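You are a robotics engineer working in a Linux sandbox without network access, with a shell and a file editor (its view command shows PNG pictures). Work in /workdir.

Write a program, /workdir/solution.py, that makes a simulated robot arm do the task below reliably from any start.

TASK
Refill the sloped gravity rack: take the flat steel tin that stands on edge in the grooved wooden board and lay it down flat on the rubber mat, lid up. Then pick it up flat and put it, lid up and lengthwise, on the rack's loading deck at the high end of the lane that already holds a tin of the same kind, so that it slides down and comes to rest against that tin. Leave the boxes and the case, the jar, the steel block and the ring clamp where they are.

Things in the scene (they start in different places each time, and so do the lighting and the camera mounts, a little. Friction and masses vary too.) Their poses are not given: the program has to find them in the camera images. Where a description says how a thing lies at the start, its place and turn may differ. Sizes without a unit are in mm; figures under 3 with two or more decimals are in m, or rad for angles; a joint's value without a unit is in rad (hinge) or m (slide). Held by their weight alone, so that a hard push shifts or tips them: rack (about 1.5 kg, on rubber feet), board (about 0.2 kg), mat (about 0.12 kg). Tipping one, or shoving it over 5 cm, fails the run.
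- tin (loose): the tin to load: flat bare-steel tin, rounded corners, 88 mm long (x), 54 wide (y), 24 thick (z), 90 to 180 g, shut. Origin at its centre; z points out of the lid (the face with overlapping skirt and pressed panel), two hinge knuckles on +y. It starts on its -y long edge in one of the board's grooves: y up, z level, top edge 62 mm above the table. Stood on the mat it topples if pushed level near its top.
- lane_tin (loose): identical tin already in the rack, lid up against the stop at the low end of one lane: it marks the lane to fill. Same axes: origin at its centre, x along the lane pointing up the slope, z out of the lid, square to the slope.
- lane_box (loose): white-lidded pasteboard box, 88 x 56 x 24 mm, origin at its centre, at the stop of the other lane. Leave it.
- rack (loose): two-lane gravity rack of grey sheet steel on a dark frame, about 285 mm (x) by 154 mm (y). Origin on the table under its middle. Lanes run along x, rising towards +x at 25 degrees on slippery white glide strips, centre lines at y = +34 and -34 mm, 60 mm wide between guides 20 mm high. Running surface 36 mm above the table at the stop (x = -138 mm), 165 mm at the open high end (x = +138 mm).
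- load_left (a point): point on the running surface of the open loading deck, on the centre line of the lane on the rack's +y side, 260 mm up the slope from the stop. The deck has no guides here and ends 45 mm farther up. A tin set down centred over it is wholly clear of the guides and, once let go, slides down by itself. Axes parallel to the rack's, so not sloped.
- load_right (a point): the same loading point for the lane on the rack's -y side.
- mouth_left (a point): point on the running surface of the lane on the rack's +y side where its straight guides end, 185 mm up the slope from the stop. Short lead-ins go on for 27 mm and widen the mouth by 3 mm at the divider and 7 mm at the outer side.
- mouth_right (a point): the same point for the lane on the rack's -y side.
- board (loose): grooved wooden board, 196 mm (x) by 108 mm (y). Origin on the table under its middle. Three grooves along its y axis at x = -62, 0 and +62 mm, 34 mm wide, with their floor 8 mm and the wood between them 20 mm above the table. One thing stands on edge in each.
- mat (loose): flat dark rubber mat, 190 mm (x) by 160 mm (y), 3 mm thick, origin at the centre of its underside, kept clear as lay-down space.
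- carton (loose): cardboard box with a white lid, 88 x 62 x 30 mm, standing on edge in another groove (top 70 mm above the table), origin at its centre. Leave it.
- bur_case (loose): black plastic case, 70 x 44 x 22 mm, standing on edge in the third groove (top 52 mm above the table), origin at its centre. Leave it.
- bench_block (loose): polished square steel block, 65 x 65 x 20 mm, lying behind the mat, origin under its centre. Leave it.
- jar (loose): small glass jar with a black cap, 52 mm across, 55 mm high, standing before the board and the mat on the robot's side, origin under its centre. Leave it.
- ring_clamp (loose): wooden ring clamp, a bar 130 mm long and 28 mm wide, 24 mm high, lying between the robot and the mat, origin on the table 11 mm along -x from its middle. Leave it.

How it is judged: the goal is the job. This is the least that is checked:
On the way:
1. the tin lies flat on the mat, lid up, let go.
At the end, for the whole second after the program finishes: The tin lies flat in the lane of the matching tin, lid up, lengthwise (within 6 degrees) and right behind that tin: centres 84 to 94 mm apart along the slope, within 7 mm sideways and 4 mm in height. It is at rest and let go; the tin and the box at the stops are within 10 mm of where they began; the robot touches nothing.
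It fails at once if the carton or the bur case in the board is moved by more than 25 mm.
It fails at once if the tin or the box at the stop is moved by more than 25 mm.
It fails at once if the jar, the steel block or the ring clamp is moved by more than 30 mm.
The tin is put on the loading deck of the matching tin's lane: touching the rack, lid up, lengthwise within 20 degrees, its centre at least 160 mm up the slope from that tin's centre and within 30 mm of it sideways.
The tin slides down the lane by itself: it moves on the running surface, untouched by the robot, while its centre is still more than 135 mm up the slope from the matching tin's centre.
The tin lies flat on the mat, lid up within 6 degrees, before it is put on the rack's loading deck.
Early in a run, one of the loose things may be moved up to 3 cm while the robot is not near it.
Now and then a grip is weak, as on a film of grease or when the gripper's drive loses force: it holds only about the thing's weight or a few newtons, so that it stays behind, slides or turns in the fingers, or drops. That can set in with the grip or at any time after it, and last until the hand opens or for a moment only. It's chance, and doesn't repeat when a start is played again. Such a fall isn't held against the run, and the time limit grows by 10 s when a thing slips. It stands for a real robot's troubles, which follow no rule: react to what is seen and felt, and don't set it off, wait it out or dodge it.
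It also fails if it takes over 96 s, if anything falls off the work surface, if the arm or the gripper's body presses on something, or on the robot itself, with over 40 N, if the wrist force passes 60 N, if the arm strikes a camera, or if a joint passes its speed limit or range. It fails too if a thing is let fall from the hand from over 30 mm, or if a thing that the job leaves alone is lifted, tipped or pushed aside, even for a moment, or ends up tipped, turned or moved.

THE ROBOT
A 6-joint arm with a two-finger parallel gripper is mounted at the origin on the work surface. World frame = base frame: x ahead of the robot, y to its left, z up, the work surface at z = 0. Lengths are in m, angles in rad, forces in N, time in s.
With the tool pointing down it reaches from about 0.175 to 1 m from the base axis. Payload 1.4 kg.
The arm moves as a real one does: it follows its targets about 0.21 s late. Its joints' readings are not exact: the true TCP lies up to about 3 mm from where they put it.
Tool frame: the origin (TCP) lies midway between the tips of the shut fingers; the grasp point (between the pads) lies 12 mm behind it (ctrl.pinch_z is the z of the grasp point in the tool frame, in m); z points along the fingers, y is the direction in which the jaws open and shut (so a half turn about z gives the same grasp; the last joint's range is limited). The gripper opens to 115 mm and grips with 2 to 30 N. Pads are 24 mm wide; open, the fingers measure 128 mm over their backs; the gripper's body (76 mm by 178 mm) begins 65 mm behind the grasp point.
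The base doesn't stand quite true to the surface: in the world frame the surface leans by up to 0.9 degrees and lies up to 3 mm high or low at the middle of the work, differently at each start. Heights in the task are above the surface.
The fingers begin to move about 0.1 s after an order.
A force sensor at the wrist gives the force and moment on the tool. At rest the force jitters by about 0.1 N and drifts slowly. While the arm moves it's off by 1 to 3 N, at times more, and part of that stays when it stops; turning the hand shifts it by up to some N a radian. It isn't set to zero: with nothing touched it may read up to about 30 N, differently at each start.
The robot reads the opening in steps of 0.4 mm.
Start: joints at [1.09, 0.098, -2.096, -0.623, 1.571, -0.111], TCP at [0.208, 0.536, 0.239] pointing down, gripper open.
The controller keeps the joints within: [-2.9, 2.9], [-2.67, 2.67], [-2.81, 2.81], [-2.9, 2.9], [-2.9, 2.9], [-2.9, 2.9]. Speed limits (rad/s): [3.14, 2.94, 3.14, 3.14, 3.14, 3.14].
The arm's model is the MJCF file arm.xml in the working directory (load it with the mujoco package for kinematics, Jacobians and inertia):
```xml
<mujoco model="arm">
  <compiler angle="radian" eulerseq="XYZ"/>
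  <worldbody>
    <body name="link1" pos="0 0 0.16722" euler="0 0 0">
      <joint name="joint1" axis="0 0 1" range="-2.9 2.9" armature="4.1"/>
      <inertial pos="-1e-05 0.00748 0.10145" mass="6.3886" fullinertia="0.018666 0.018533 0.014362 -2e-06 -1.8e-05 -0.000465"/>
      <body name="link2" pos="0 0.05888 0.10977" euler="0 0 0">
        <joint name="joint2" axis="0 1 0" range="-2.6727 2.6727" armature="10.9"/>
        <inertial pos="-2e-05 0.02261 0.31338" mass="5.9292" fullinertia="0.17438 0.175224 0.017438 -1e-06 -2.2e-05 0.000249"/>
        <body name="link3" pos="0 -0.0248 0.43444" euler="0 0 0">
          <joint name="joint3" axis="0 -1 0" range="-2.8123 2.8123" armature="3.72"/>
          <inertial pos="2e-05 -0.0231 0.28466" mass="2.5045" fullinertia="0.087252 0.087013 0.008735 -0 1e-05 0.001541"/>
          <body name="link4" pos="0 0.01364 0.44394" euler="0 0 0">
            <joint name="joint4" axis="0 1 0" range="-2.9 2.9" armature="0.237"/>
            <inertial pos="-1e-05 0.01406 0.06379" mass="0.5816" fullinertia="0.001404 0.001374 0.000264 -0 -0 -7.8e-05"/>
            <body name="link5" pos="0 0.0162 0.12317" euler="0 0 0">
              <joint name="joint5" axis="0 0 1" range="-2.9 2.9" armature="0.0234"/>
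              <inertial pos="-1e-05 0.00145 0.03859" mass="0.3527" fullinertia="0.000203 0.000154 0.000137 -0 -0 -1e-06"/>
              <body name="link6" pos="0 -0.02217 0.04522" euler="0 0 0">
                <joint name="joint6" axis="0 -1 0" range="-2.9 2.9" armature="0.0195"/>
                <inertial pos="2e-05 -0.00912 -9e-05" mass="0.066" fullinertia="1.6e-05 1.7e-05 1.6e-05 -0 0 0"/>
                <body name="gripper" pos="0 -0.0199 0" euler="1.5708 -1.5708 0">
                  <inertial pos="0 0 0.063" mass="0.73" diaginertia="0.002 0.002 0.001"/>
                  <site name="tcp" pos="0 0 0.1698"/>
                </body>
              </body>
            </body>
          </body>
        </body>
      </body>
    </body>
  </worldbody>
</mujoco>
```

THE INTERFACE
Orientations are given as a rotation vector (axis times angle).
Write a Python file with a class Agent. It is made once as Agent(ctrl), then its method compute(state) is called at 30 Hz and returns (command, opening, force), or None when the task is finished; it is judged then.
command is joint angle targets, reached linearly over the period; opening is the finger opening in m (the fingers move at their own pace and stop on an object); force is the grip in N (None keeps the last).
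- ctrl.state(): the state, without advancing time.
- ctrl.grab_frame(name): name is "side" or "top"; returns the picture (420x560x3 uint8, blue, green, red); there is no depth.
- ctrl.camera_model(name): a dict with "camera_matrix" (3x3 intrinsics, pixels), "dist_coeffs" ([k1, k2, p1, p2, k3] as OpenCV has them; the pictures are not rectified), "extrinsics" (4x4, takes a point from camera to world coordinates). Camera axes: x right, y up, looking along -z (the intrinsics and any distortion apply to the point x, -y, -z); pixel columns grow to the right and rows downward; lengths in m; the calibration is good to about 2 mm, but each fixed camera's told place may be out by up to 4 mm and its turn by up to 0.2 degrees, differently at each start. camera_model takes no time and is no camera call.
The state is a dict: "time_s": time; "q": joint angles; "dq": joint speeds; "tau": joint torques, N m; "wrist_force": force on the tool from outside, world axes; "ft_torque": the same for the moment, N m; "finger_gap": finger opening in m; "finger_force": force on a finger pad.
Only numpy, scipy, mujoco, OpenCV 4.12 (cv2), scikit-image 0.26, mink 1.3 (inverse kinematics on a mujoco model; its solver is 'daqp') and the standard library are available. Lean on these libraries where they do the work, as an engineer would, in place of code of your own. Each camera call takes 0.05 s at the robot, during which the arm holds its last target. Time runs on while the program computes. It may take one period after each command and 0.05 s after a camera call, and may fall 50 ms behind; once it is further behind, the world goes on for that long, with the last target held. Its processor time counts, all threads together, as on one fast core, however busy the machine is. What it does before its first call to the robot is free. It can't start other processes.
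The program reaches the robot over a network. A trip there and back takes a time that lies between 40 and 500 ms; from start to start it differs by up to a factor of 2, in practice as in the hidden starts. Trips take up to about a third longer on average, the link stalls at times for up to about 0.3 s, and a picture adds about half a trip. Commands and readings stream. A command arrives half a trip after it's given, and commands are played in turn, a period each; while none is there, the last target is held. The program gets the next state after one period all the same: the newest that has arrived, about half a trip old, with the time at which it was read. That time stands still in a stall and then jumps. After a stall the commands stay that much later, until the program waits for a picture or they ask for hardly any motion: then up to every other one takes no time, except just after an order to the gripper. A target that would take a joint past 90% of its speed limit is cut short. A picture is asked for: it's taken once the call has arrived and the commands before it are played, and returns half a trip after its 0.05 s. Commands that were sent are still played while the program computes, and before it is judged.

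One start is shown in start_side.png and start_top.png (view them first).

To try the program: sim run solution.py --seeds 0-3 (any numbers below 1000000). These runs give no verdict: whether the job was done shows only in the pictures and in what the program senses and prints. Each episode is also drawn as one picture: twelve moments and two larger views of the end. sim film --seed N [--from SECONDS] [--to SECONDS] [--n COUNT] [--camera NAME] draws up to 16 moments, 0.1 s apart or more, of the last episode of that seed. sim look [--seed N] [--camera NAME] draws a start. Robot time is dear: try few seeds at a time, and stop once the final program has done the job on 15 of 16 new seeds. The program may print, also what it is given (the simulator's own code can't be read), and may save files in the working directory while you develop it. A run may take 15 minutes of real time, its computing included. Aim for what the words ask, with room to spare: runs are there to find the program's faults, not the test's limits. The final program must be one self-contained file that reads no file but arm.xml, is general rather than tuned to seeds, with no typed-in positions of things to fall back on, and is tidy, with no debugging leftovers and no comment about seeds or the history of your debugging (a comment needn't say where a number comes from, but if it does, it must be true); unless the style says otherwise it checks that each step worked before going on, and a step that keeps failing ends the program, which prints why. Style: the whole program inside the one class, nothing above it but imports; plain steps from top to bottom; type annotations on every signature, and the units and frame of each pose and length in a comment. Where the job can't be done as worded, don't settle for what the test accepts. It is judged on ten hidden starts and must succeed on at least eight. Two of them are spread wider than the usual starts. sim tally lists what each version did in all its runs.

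View /workdir/start_side.png

View /workdir/start_top.png

```bash
cd /workdir; ls -la; cat arm.xml; sim --help; sim run --help; sim look --help; sim film --help; nproc; python -V
```

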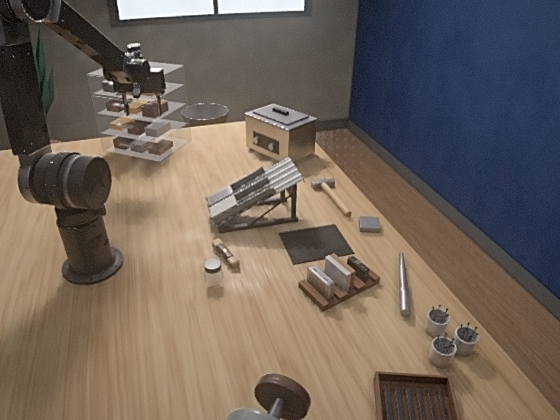

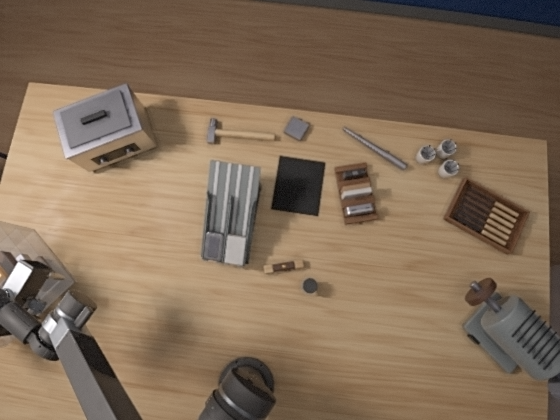

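```text
total 656
drwxr-xr-x  3 agent agent   4096 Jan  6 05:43 .
drwxr-xr-x 23 root  root    4096 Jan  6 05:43 ..
-rw-r--r--  1 agent agent   2087 Jan  1  1970 arm.xml
drwxr-xr-x  2 agent agent   4096 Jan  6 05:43 pics
-rw-r--r--  1 agent agent 351553 Jan  1  1970 start_side.png
-rw-r--r--  1 agent agent 302596 Jan  1  1970 start_top.png
<mujoco model="arm">
  <compiler angle="radian" eulerseq="XYZ"/>
  <worldbody>
    <body name="link1" pos="0 0 0.16722" euler="0 0 0">
      <joint name="joint1" axis="0 0 1" range="-2.9 2.9" armature="4.1"/>
      <inertial pos="-1e-05 0.00748 0.10145" mass="6.3886" fullinertia="0.018666 0.018533 0.014362 -2e-06 -1.8e-05 -0.000465"/>
      <body name="link2" pos="0 0.05888 0.10977" euler="0 0 0">
        <joint name="joint2" axis="0 1 0" range="-2.6727 2.6727" armature="10.9"/>
        <inertial pos="-2e-05 0.02261 0.31338" mass="5.9292" fullinertia="0.17438 0.175224 0.017438 -1e-06 -2.2e-05 0.000249"/>
        <body name="link3" pos="0 -0.0248 0.43444" euler="0 0 0">
          <joint name="joint3" axis="0 -1 0" range="-2.8123 2.8123" armature="3.72"/>
          <inertial pos="2e-05 -0.0231 0.28466" mass="2.5045" fullinertia="0.087252 0.087013 0.008735 -0 1e-05 0.001541"/>
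          <body name="link4" pos="0 0.01364 0.44394" euler="0 0 0">
            <joint name="joint4" axis="0 1 0" range="-2.9 2.9" armature="0.237"/>
            <inertial pos="-1e-05 0.01406 0.06379" mass="0.5816" fullinertia="0.001404 0.001374 0.000264 -0 -0 -7.8e-05"/>
            <body name="link5" pos="0 0.0162 0.12317" euler="0 0 0">
              <joint name="joint5" axis="0 0 1" range="-2.9 2.9" armature="0.0234"/>
              <inertial pos="-1e-05 0.00145 0.03859" mass="0.3527" fullinertia="0.000203 0.000154 0.000137 -0 -0 -1e-06"/>
              <body name="link6" pos="0 -0.02217 0.04522" euler="0 0 0">
                <joint name="joint6" axis="0 -1 0" range="-2.9 2.9" armature="0.0195"/>
                <inertial pos="2e-05 -0.00912 -9e-05" mass="0.066" fullinertia="1.6e-05 1.7e-05 1.6e-05 -0 0 0"/>
                <body name="gripper" pos="0 -0.0199 0" euler="1.5708 -1.5708 0">
                  <inertial pos="0 0 0.063" mass="0.73" diaginertia="0.002 0.002 0.001"/>
                  <site name="tcp" pos="0 0 0.1698"/>
                </body>
              </body>
            </body>
          </body>
        </body>
      </body>
    </body>
  </worldbody>
</mujoco>usage: sim [-h] {run,look,film,tally} ...

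positional arguments:
  {run,look,film,tally}

options:
  -h, --help            show this help message and exit
usage: sim run [-h] [--seeds SEEDS] [--film] program

positional arguments:
  program

options:
  -h, --help     show this help message and exit
  --seeds SEEDS
  --film
usage: sim look [-h] [--seed SEED] [--camera CAMERA]

options:
  -h, --help       show this help message and exit
  --seed SEED
  --camera CAMERA
usage: sim film [-h] [--seed SEED] [--from START] [--to STOP] [--n N]
                [--camera CAMERA]

options:
  -h, --help       show this help message and exit
  --seed SEED
  --from START
  --to STOP
  --n N
  --camera CAMERA
4
Python 3.13.15
```

```bash
cd /workdir; sim look --seed 1; sim look --seed 1 --camera top; sim look --seed 1 --camera foo; ls -la pics; sim tally
python - <<E
import cv2,numpy as np
a=cv2.imread('start_top.png')[100:310,180:400];b=cv2.imread('start_side.png')[130:340,185:405]
cv2.imwrite('z.png',cv2.resize(np.hstack([a,b]),None,fx=4,fy=4,interpolation=cv2.INTER_CUBIC))
E
```

View /workdir/z.png

```text
picture: /workdir/pics/look_1.png
picture: /workdir/pics/look_2.png
total 636
drwxr-xr-x 2 agent agent   4096 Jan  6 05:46 .
drwxr-xr-x 3 agent agent   4096 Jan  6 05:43 ..
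-rw-r--r-- 1 agent agent 348062 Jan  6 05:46 look_1.png
-rw-r--r-- 1 agent agent 294618 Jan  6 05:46 look_2.png
no runs yet
refused: cameras: side, top
```

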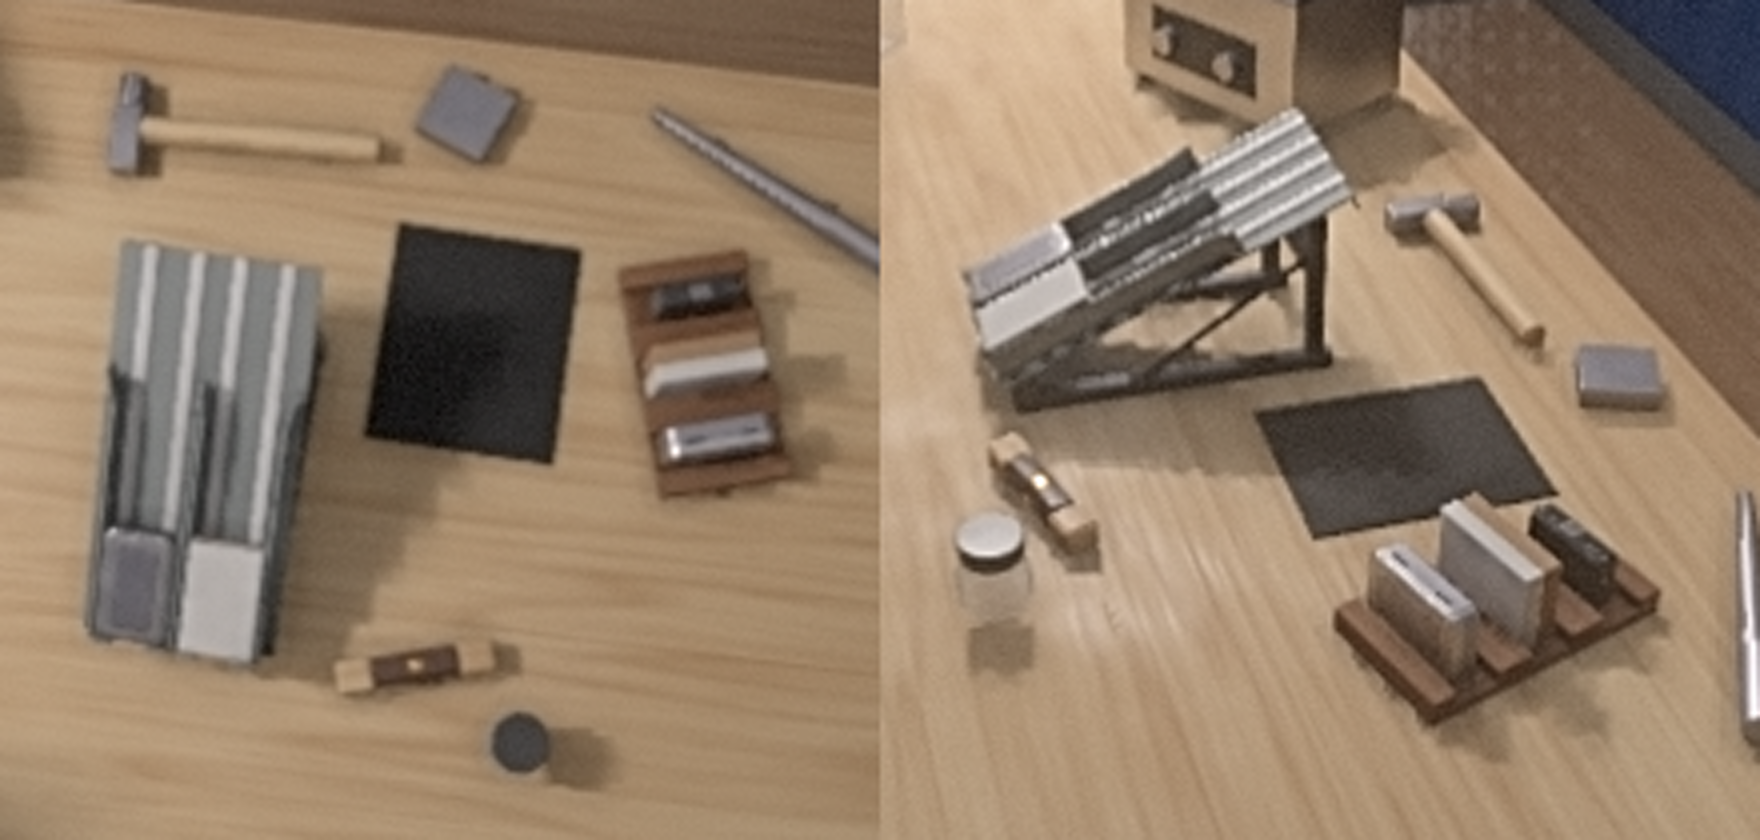

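```bash
cd /workdir; mkdir -p data; cat > cap.py <<'E'
import numpy as np, pickle, time, os
class Agent:
    def __init__(s, ctrl):
        s.c=ctrl; s.n=0; s.d={'top':[], 'side':[], 'st':[]}
    def compute(s, st):
        s.n+=1
        s.d['st'].append(st)
        if s.n<=4:
            for k in ('top','side'): s.d[k].append(s.c.grab_frame(k))
            return st['q'],0.115,None
        s.d['cam']={k:s.c.camera_model(k) for k in ('top','side')}
        f='data/c_%d.pkl'%(int(abs(s.d['cam']['top']['extrinsics'][0][3])*1e7))
        pickle.dump(s.d,open(f,'wb'))
        print(f,[round(x['time_s'],2) for x in s.d['st']], s.c.pinch_z)
        return None
E
time sim run cap.py --seeds 0-11; ls data pics
```

```text
seed 0: ran (5.19 s)
  peaks (forces smoothed over 0.04 s; joint_speed as a share of its limit): {'wrist_N': 0.02, 'joint_speed': 0.0}
  printed:
    data/c_3119654.pkl [0.0, 0.77, 1.71, 2.7, 3.62] -0.0115
seed 1: ran (4.83 s)
  peaks (forces smoothed over 0.04 s; joint_speed as a share of its limit): {'wrist_N': 0.02, 'joint_speed': 0.0}
  printed:
    data/c_3113842.pkl [0.0, 0.69, 1.56, 2.42, 3.27] -0.0115
seed 2: ran (4.52 s)
  peaks (forces smoothed over 0.04 s; joint_speed as a share of its limit): {'wrist_N': 0.02, 'joint_speed': 0.0}
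  printed:
    data/c_3019046.pkl [0.0, 0.66, 1.47, 2.23, 2.98] -0.0115
seed 3: ran (6.22 s)
  peaks (forces smoothed over 0.04 s; joint_speed as a share of its limit): {'wrist_N': 0.02, 'joint_speed': 0.0}
  printed:
    data/c_3007972.pkl [0.0, 0.97, 2.17, 3.38, 4.57] -0.0115
seed 4: ran (5.22 s)
  peaks (forces smoothed over 0.04 s; joint_speed as a share of its limit): {'wrist_N': 0.02, 'joint_speed': 0.0}
  printed:
    data/c_3090008.pkl [0.0, 0.79, 1.73, 2.71, 3.62] -0.0115
seed 5: ran (5.03 s)
  peaks (forces smoothed over 0.04 s; joint_speed as a share of its limit): {'wrist_N': 0.03, 'joint_speed': 0.0}
  printed:
    data/c_3068011.pkl [0.0, 0.91, 1.74, 2.62, 3.49] -0.0115
seed 6: ran (5.08 s)
  peaks (forces smoothed over 0.04 s; joint_speed as a share of its limit): {'wrist_N': 0.03, 'joint_speed': 0.0}
  printed:
    data/c_3476003.pkl [0.0, 0.77, 1.76, 2.63, 3.52] -0.0115
seed 7: ran (5.15 s)
  peaks (forces smoothed over 0.04 s; joint_speed as a share of its limit): {'wrist_N': 0.02, 'joint_speed': 0.0}
  printed:
    data/c_2866018.pkl [0.0, 0.78, 1.74, 2.68, 3.6] -0.0115
seed 8: ran (5.33 s)
  peaks (forces smoothed over 0.04 s; joint_speed as a share of its limit): {'wrist_N': 0.02, 'joint_speed': 0.0}
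  printed:
    data/c_3325921.pkl [0.0, 0.81, 1.71, 2.8, 3.75] -0.0115
seed 9: ran (4.47 s)
  peaks (forces smoothed over 0.04 s; joint_speed as a share of its limit): {'wrist_N': 0.02, 'joint_speed': 0.0}
  printed:
    data/c_3174091.pkl [0.0, 0.62, 1.44, 2.23, 2.96] -0.0115
seed 10: ran (5.81 s)
  peaks (forces smoothed over 0.04 s; joint_speed as a share of its limit): {'wrist_N': 0.03, 'joint_speed': 0.0}
  printed:
    data/c_3452420.pkl [0.0, 0.91, 2.03, 3.17, 4.22] -0.0115
seed 11: ran (4.16 s)
  peaks (forces smoothed over 0.04 s; joint_speed as a share of its limit): {'wrist_N': 0.02, 'joint_speed': 0.0}
  printed:
    data/c_2962497.pkl [0.0, 0.57, 1.31, 1.98, 2.66] -0.0115
seed 0 drawn, picture: /workdir/pics/film_12_0.png
seed 1 drawn, picture: /workdir/pics/film_12_1.png
seed 2 drawn, picture: /workdir/pics/film_12_2.png
seed 3 drawn, picture: /workdir/pics/film_12_3.png
seed 4 drawn, picture: /workdir/pics/film_12_4.png
seed 5 drawn, picture: /workdir/pics/film_12_5.png
seed 6 drawn, picture: /workdir/pics/film_12_6.png
seed 7 drawn, picture: /workdir/pics/film_12_7.png
seed 8 drawn, picture: /workdir/pics/film_12_8.png
seed 9 drawn, picture: /workdir/pics/film_12_9.png
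seed 10 drawn, picture: /workdir/pics/film_12_10.png
seed 11 drawn, picture: /workdir/pics/film_12_11.png
12 run
data:
c_2866018.pkl
c_2962497.pkl
c_3007972.pkl
c_3019046.pkl
c_3068011.pkl
c_3090008.pkl
c_3113842.pkl
c_3119654.pkl
c_3174091.pkl
c_3325921.pkl
c_3452420.pkl
c_3476003.pkl

pics:
film_12_0.png
film_12_1.png
film_12_10.png
film_12_11.png
film_12_2.png
film_12_3.png
film_12_4.png
film_12_5.png
film_12_6.png
film_12_7.png
film_12_8.png
film_12_9.png
look_1.png
look_2.png

real	0m41.815s
user	0m0.039s
sys	0m0.005s
```

```bash
cd /workdir; i=0; for n in 3119654 3113842 3019046 3007972 3090008 3068011 3476003 2866018 3325921 3174091 3452420 2962497; do mv data/c_$n.pkl data/s$i.pkl; i=$((i+1)); done
python - <<E
import cv2,numpy as np,pickle
np.set_printoptions(precision=4,suppress=True)
T=[];S=[]
for i in range(12):
    d=pickle.load(open(f'data/s{i}.pkl','rb'))
    if i<2: print(d['cam'],d['st'][1]); print(np.std(np.array(d['top'],float),0,ddof=1).mean())
    T.append(cv2.resize(d['top'][-1][100:320,170:420],None,fx=2,fy=2,interpolation=cv2.INTER_CUBIC))
    S.append(cv2.resize(d['side'][-1][130:350,170:420],None,fx=2,fy=2,interpolation=cv2.INTER_CUBIC))
for n,A in (('zt',T),('zs',S)):
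    cv2.imwrite(n+'.png',np.vstack([np.hstack(A[k:k+4]) for k in (0,4,8)]))
E
```

View /workdir/zt.png

View /workdir/zs.png

View /workdir/pics/film_12_0.png

```text
{'top': {'camera_matrix': array([[389.5423,   0.    , 282.0433],
       [  0.    , 389.5423, 203.8531],
       [  0.    ,   0.    ,   1.    ]]), 'dist_coeffs': array([-0.0615,  0.    ,  0.    ,  0.    ,  0.    ]), 'extrinsics': array([[-0.0237,  0.9772, -0.2111,  0.312 ],
       [-0.9997, -0.0254, -0.0052, -0.0804],
       [-0.0104,  0.2109,  0.9775,  1.2382],
       [ 0.    ,  0.    ,  0.    ,  1.    ]])}, 'side': {'camera_matrix': array([[439.3211,   0.    , 281.6275],
       [  0.    , 439.3211, 209.8286],
       [  0.    ,   0.    ,   1.    ]]), 'dist_coeffs': array([-0.0942,  0.    ,  0.    ,  0.    ,  0.    ]), 'extrinsics': array([[ 0.944 ,  0.1739, -0.2803,  0.2056],
       [-0.3298,  0.5122, -0.793 , -1.0733],
       [ 0.0056,  0.8411,  0.5409,  0.7934],
       [ 0.    ,  0.    ,  0.    ,  1.    ]])}} {'time_s': 0.7667, 'q': array([ 1.0896,  0.0979, -2.0972, -0.6224,  1.5708, -0.1114]), 'dq': array([ 0.0007,  0.0002, -0.0008,  0.0012, -0.0001, -0.0002]), 'tau': array([ -0.0351, -21.4058,  14.0255,  -2.2765,  -0.0072,  -0.0219]), 'wrist_force': array([  4.8901,   9.348 , -15.824 ]), 'ft_torque': array([ 0.2348, -0.2858, -0.1102]), 'finger_force': 0.0, 'finger_gap': 0.11524799999999999}
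1.2653230819376704
{'top': {'camera_matrix': array([[389.5423,   0.    , 282.0433],
       [  0.    , 389.5423, 203.8531],
       [  0.    ,   0.    ,   1.    ]]), 'dist_coeffs': array([-0.0615,  0.    ,  0.    ,  0.    ,  0.    ]), 'extrinsics': array([[-0.0401,  0.9778, -0.2057,  0.3114],
       [-0.9992, -0.0404,  0.0026, -0.0595],
       [-0.0058,  0.2056,  0.9786,  1.2618],
       [ 0.    ,  0.    ,  0.    ,  1.    ]])}, 'side': {'camera_matrix': array([[439.3211,   0.    , 281.6275],
       [  0.    , 439.3211, 209.8286],
       [  0.    ,   0.    ,   1.    ]]), 'dist_coeffs': array([-0.0942,  0.    ,  0.    ,  0.    ,  0.    ]), 'extrinsics': array([[ 0.9372,  0.2214, -0.2697,  0.2147],
       [-0.3473,  0.5172, -0.7822, -1.0511],
       [-0.0337,  0.8267,  0.5616,  0.8192],
       [ 0.    ,  0.    ,  0.    ,  1.    ]])}} {'time_s': 0.6917, 'q': array([ 1.0896,  0.0986, -2.0957, -0.6224,  1.5708, -0.1114]), 'dq': array([ 0.0001,  0.0002, -0.0001, -0.0002, -0.0009, -0.0001]), 'tau': array([ -0.2159, -17.5295,  15.2678,  -2.2957,  -0.0051,  -0.0014]), 'wrist_force': array([ 1.338 , -9.0949, -4.0591]), 'ft_torque': array([-0.0888,  0.042 , -0.0973]), 'finger_force': 0.0, 'finger_gap': 0.11524799999999999}
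1.3907530288347363
```

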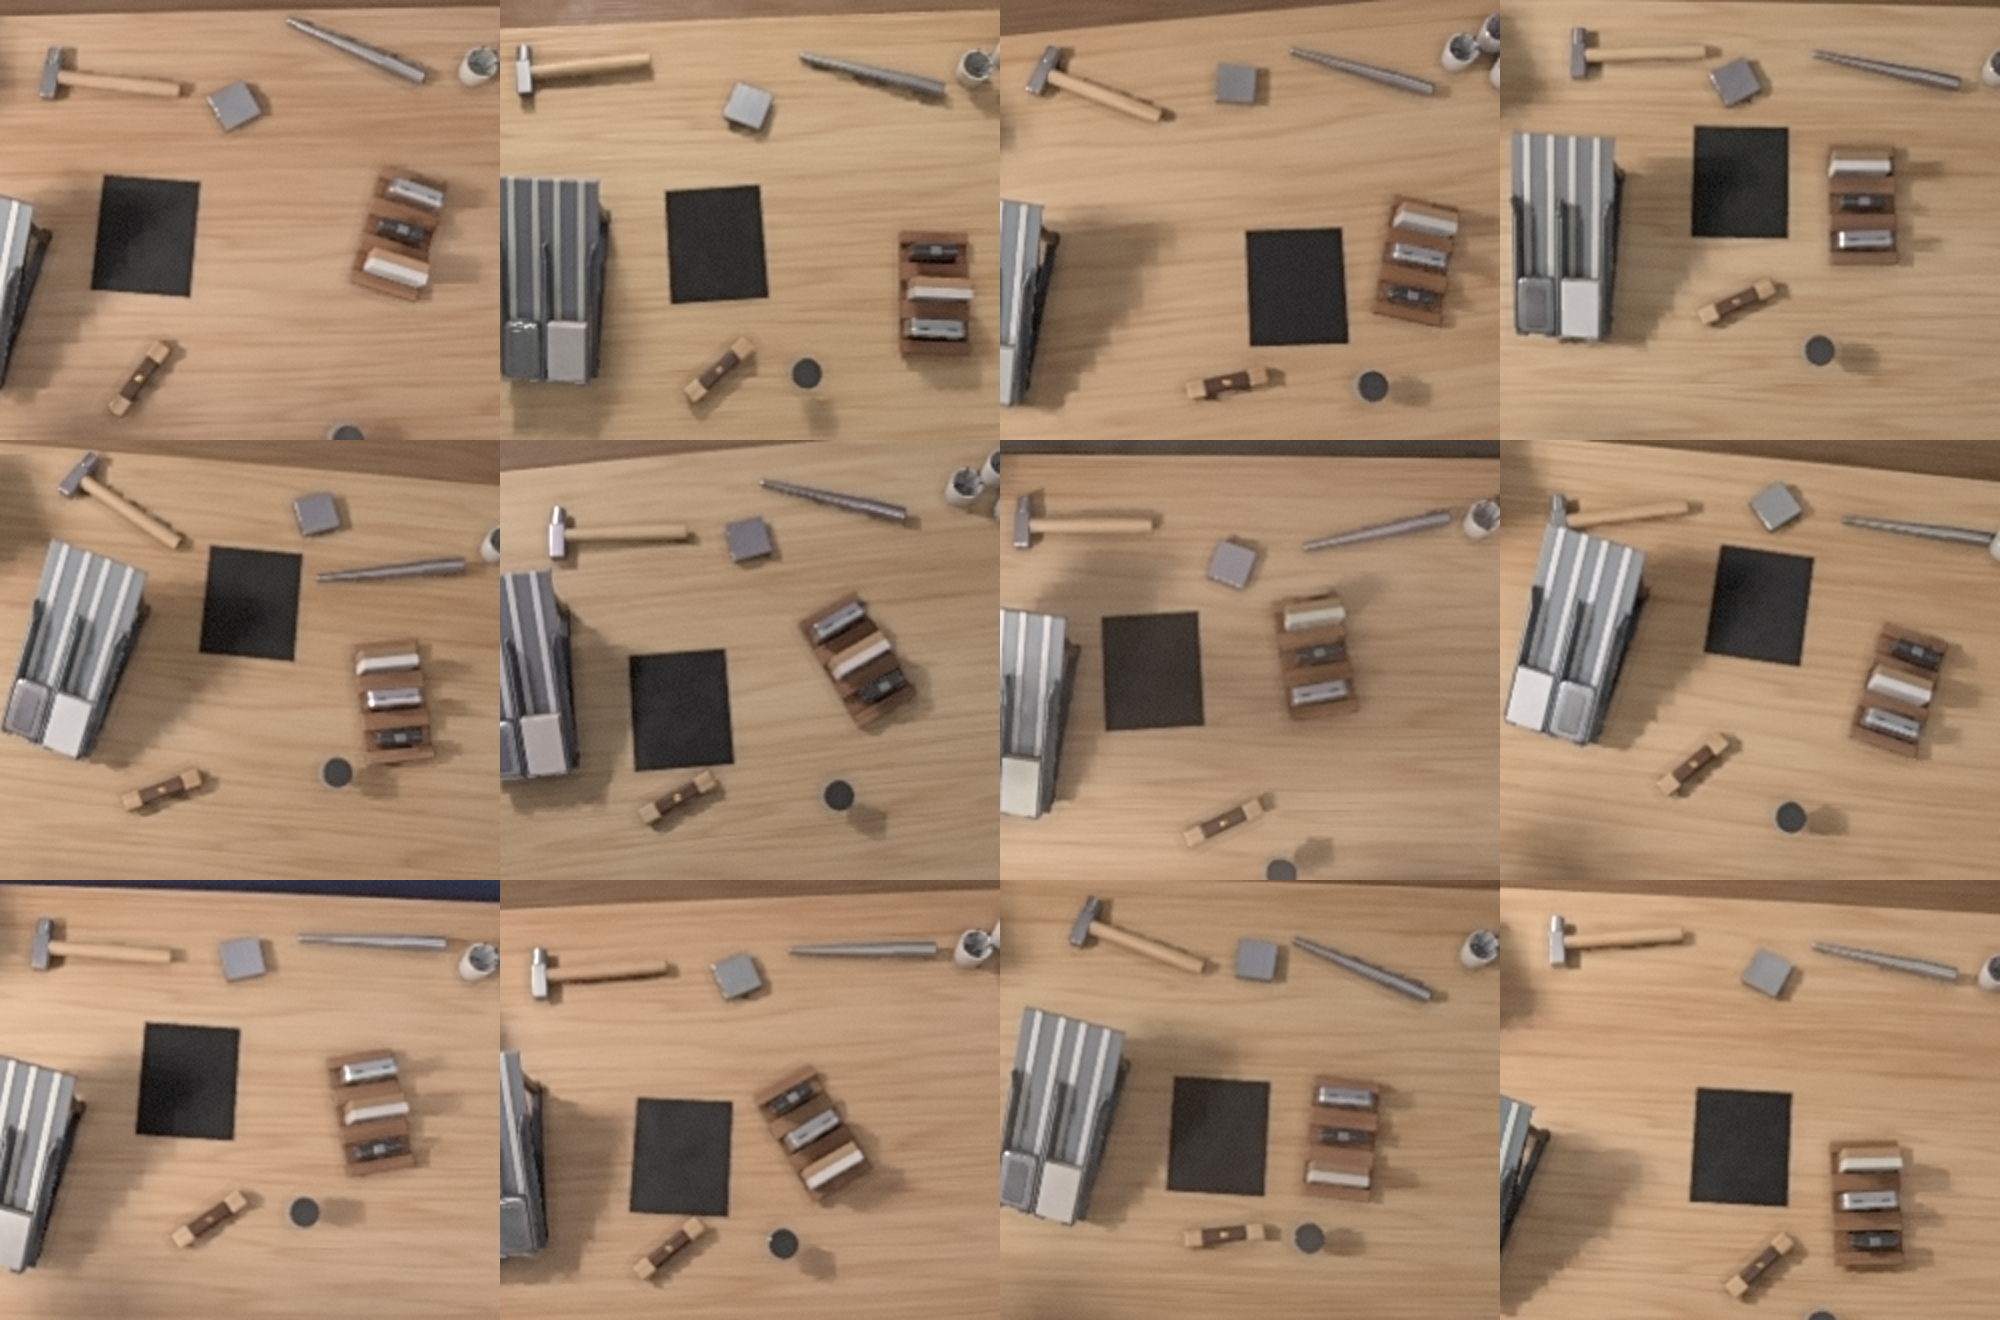

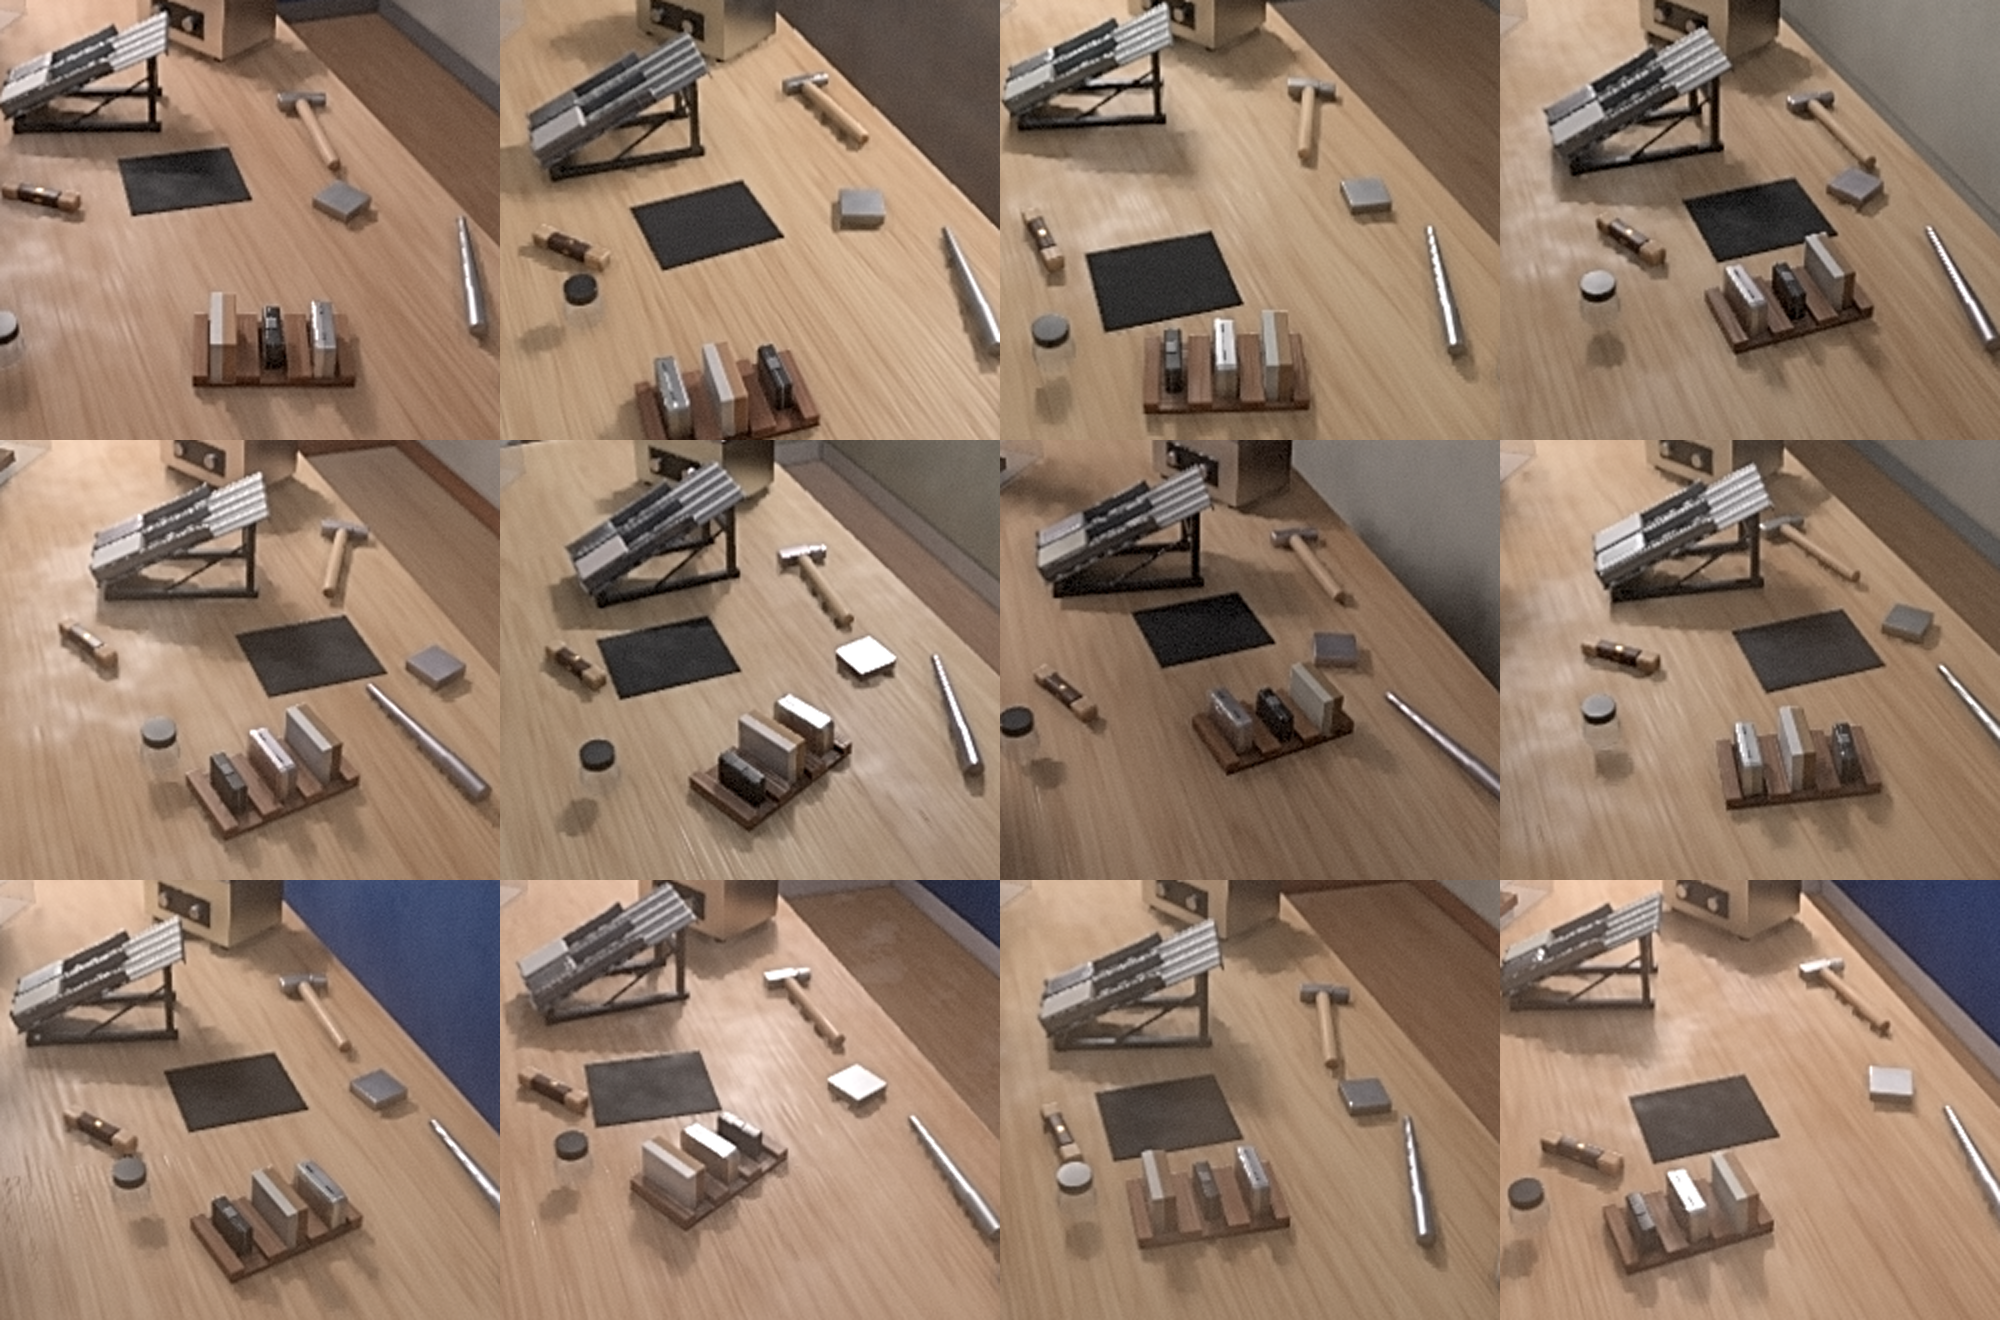

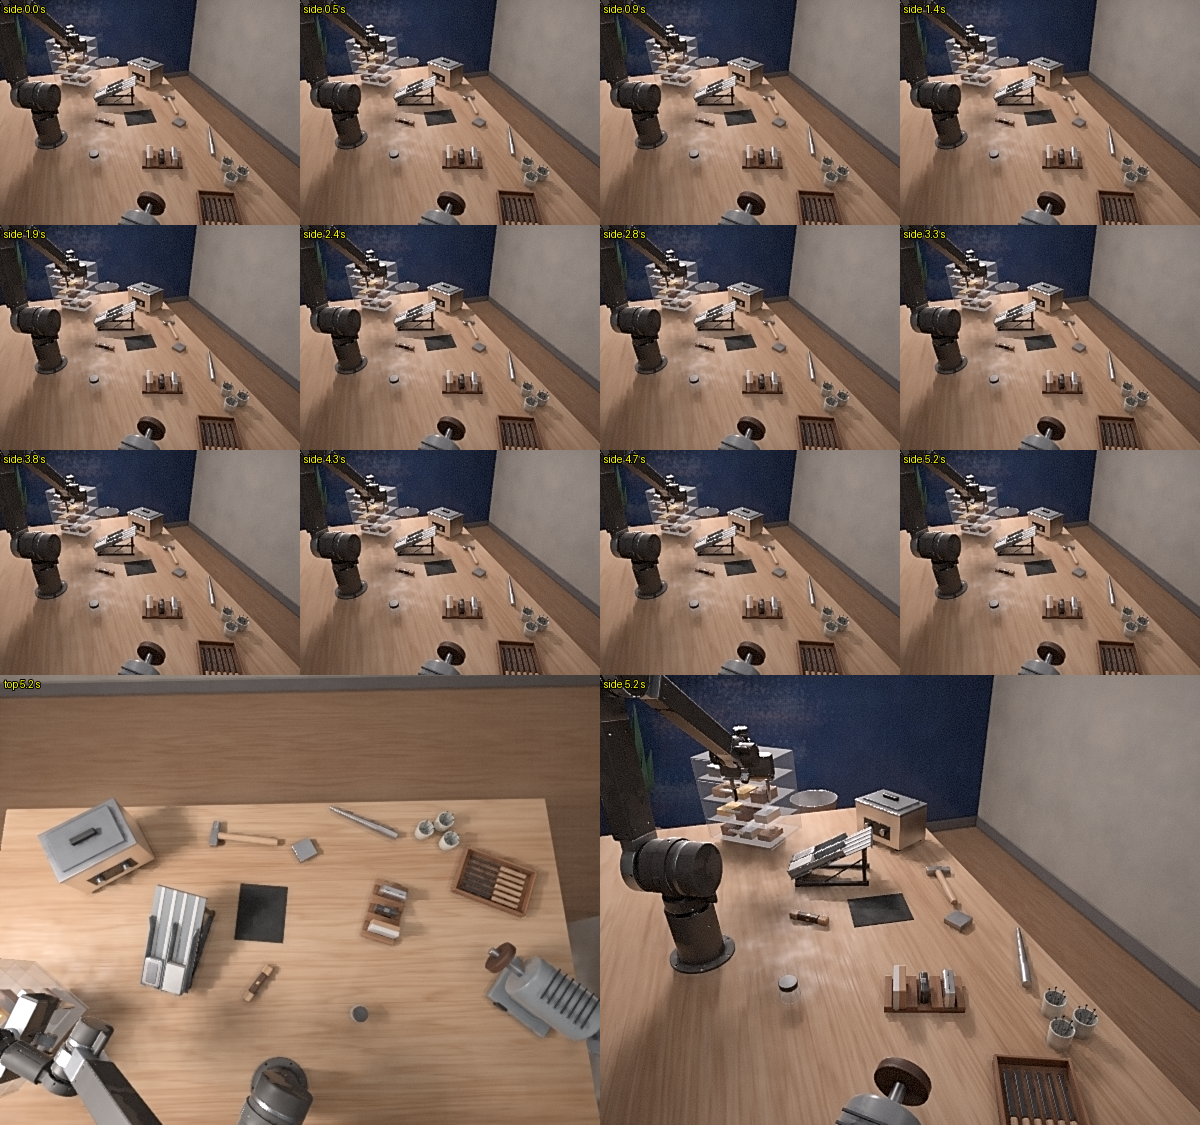

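```bash
cd /workdir; cat > u.py <<'E'
import cv2,numpy as np,pickle
np.set_printoptions(precision=4,suppress=True,linewidth=150)
def load(i): return pickle.load(open(f'data/s{i}.pkl','rb'))
def proj(c,P):
    E=c['extrinsics'];p=(P-E[:3,3])@E[:3,:3]
    x=p[...,0]/-p[...,2];y=p[...,1]/p[...,2]
    f=1+c['dist_coeffs'][0]*(x*x+y*y);K=c['camera_matrix']
    return np.stack([K[0,0]*x*f+K[0,2],K[1,1]*y*f+K[1,2]],-1)
def samp(im,c,P):
    u=proj(c,P).astype(np.float32)
    return cv2.remap(im,u[...,0],u[...,1],cv2.INTER_CUBIC)
def grid(o,ax,ay,xs,ys): return o+xs[None,:,None]*ax+ys[:,None,None]*ay
def tile(A,n):
    while len(A)%n: A=A+[A[0]*0]
    return np.vstack([np.hstack(A[k:k+n]) for k in range(0,len(A),n)])
E
python - <<E
from u import *
pos=[(415,191),(936,328),(1419,256),(1864,239),(392,698),(838,620),(1319,692),(1890,724),(370,1071),(812,1128),(1346,1096),(1867,1200)]
sp=[(321,322),(672,385),(1225,345),(1745,298),(272,762),(803,718),(1230,718),(1746,755),(320,1190),(710,1150),(1252,1180),(1686,1200)]
A=[]
for i in range(12):
    d=load(i)
    x,y=pos[i];x=x%500//2+170;y=y%440//2+100
    a=np.mean(d['top'],0).astype(np.uint8)[y-22:y+22,x-22:x+22]
    x,y=sp[i];x=x%500//2+170;y=y%440//2+130
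    b=np.mean(d['side'],0).astype(np.uint8)[y-22:y+22,x-22:x+22]
    A.append(cv2.resize(np.hstack([a,b]),None,fx=7.5,fy=7.5,interpolation=cv2.INTER_CUBIC))
cv2.imwrite('z.png',tile(A,3))
E
```

View /workdir/z.png

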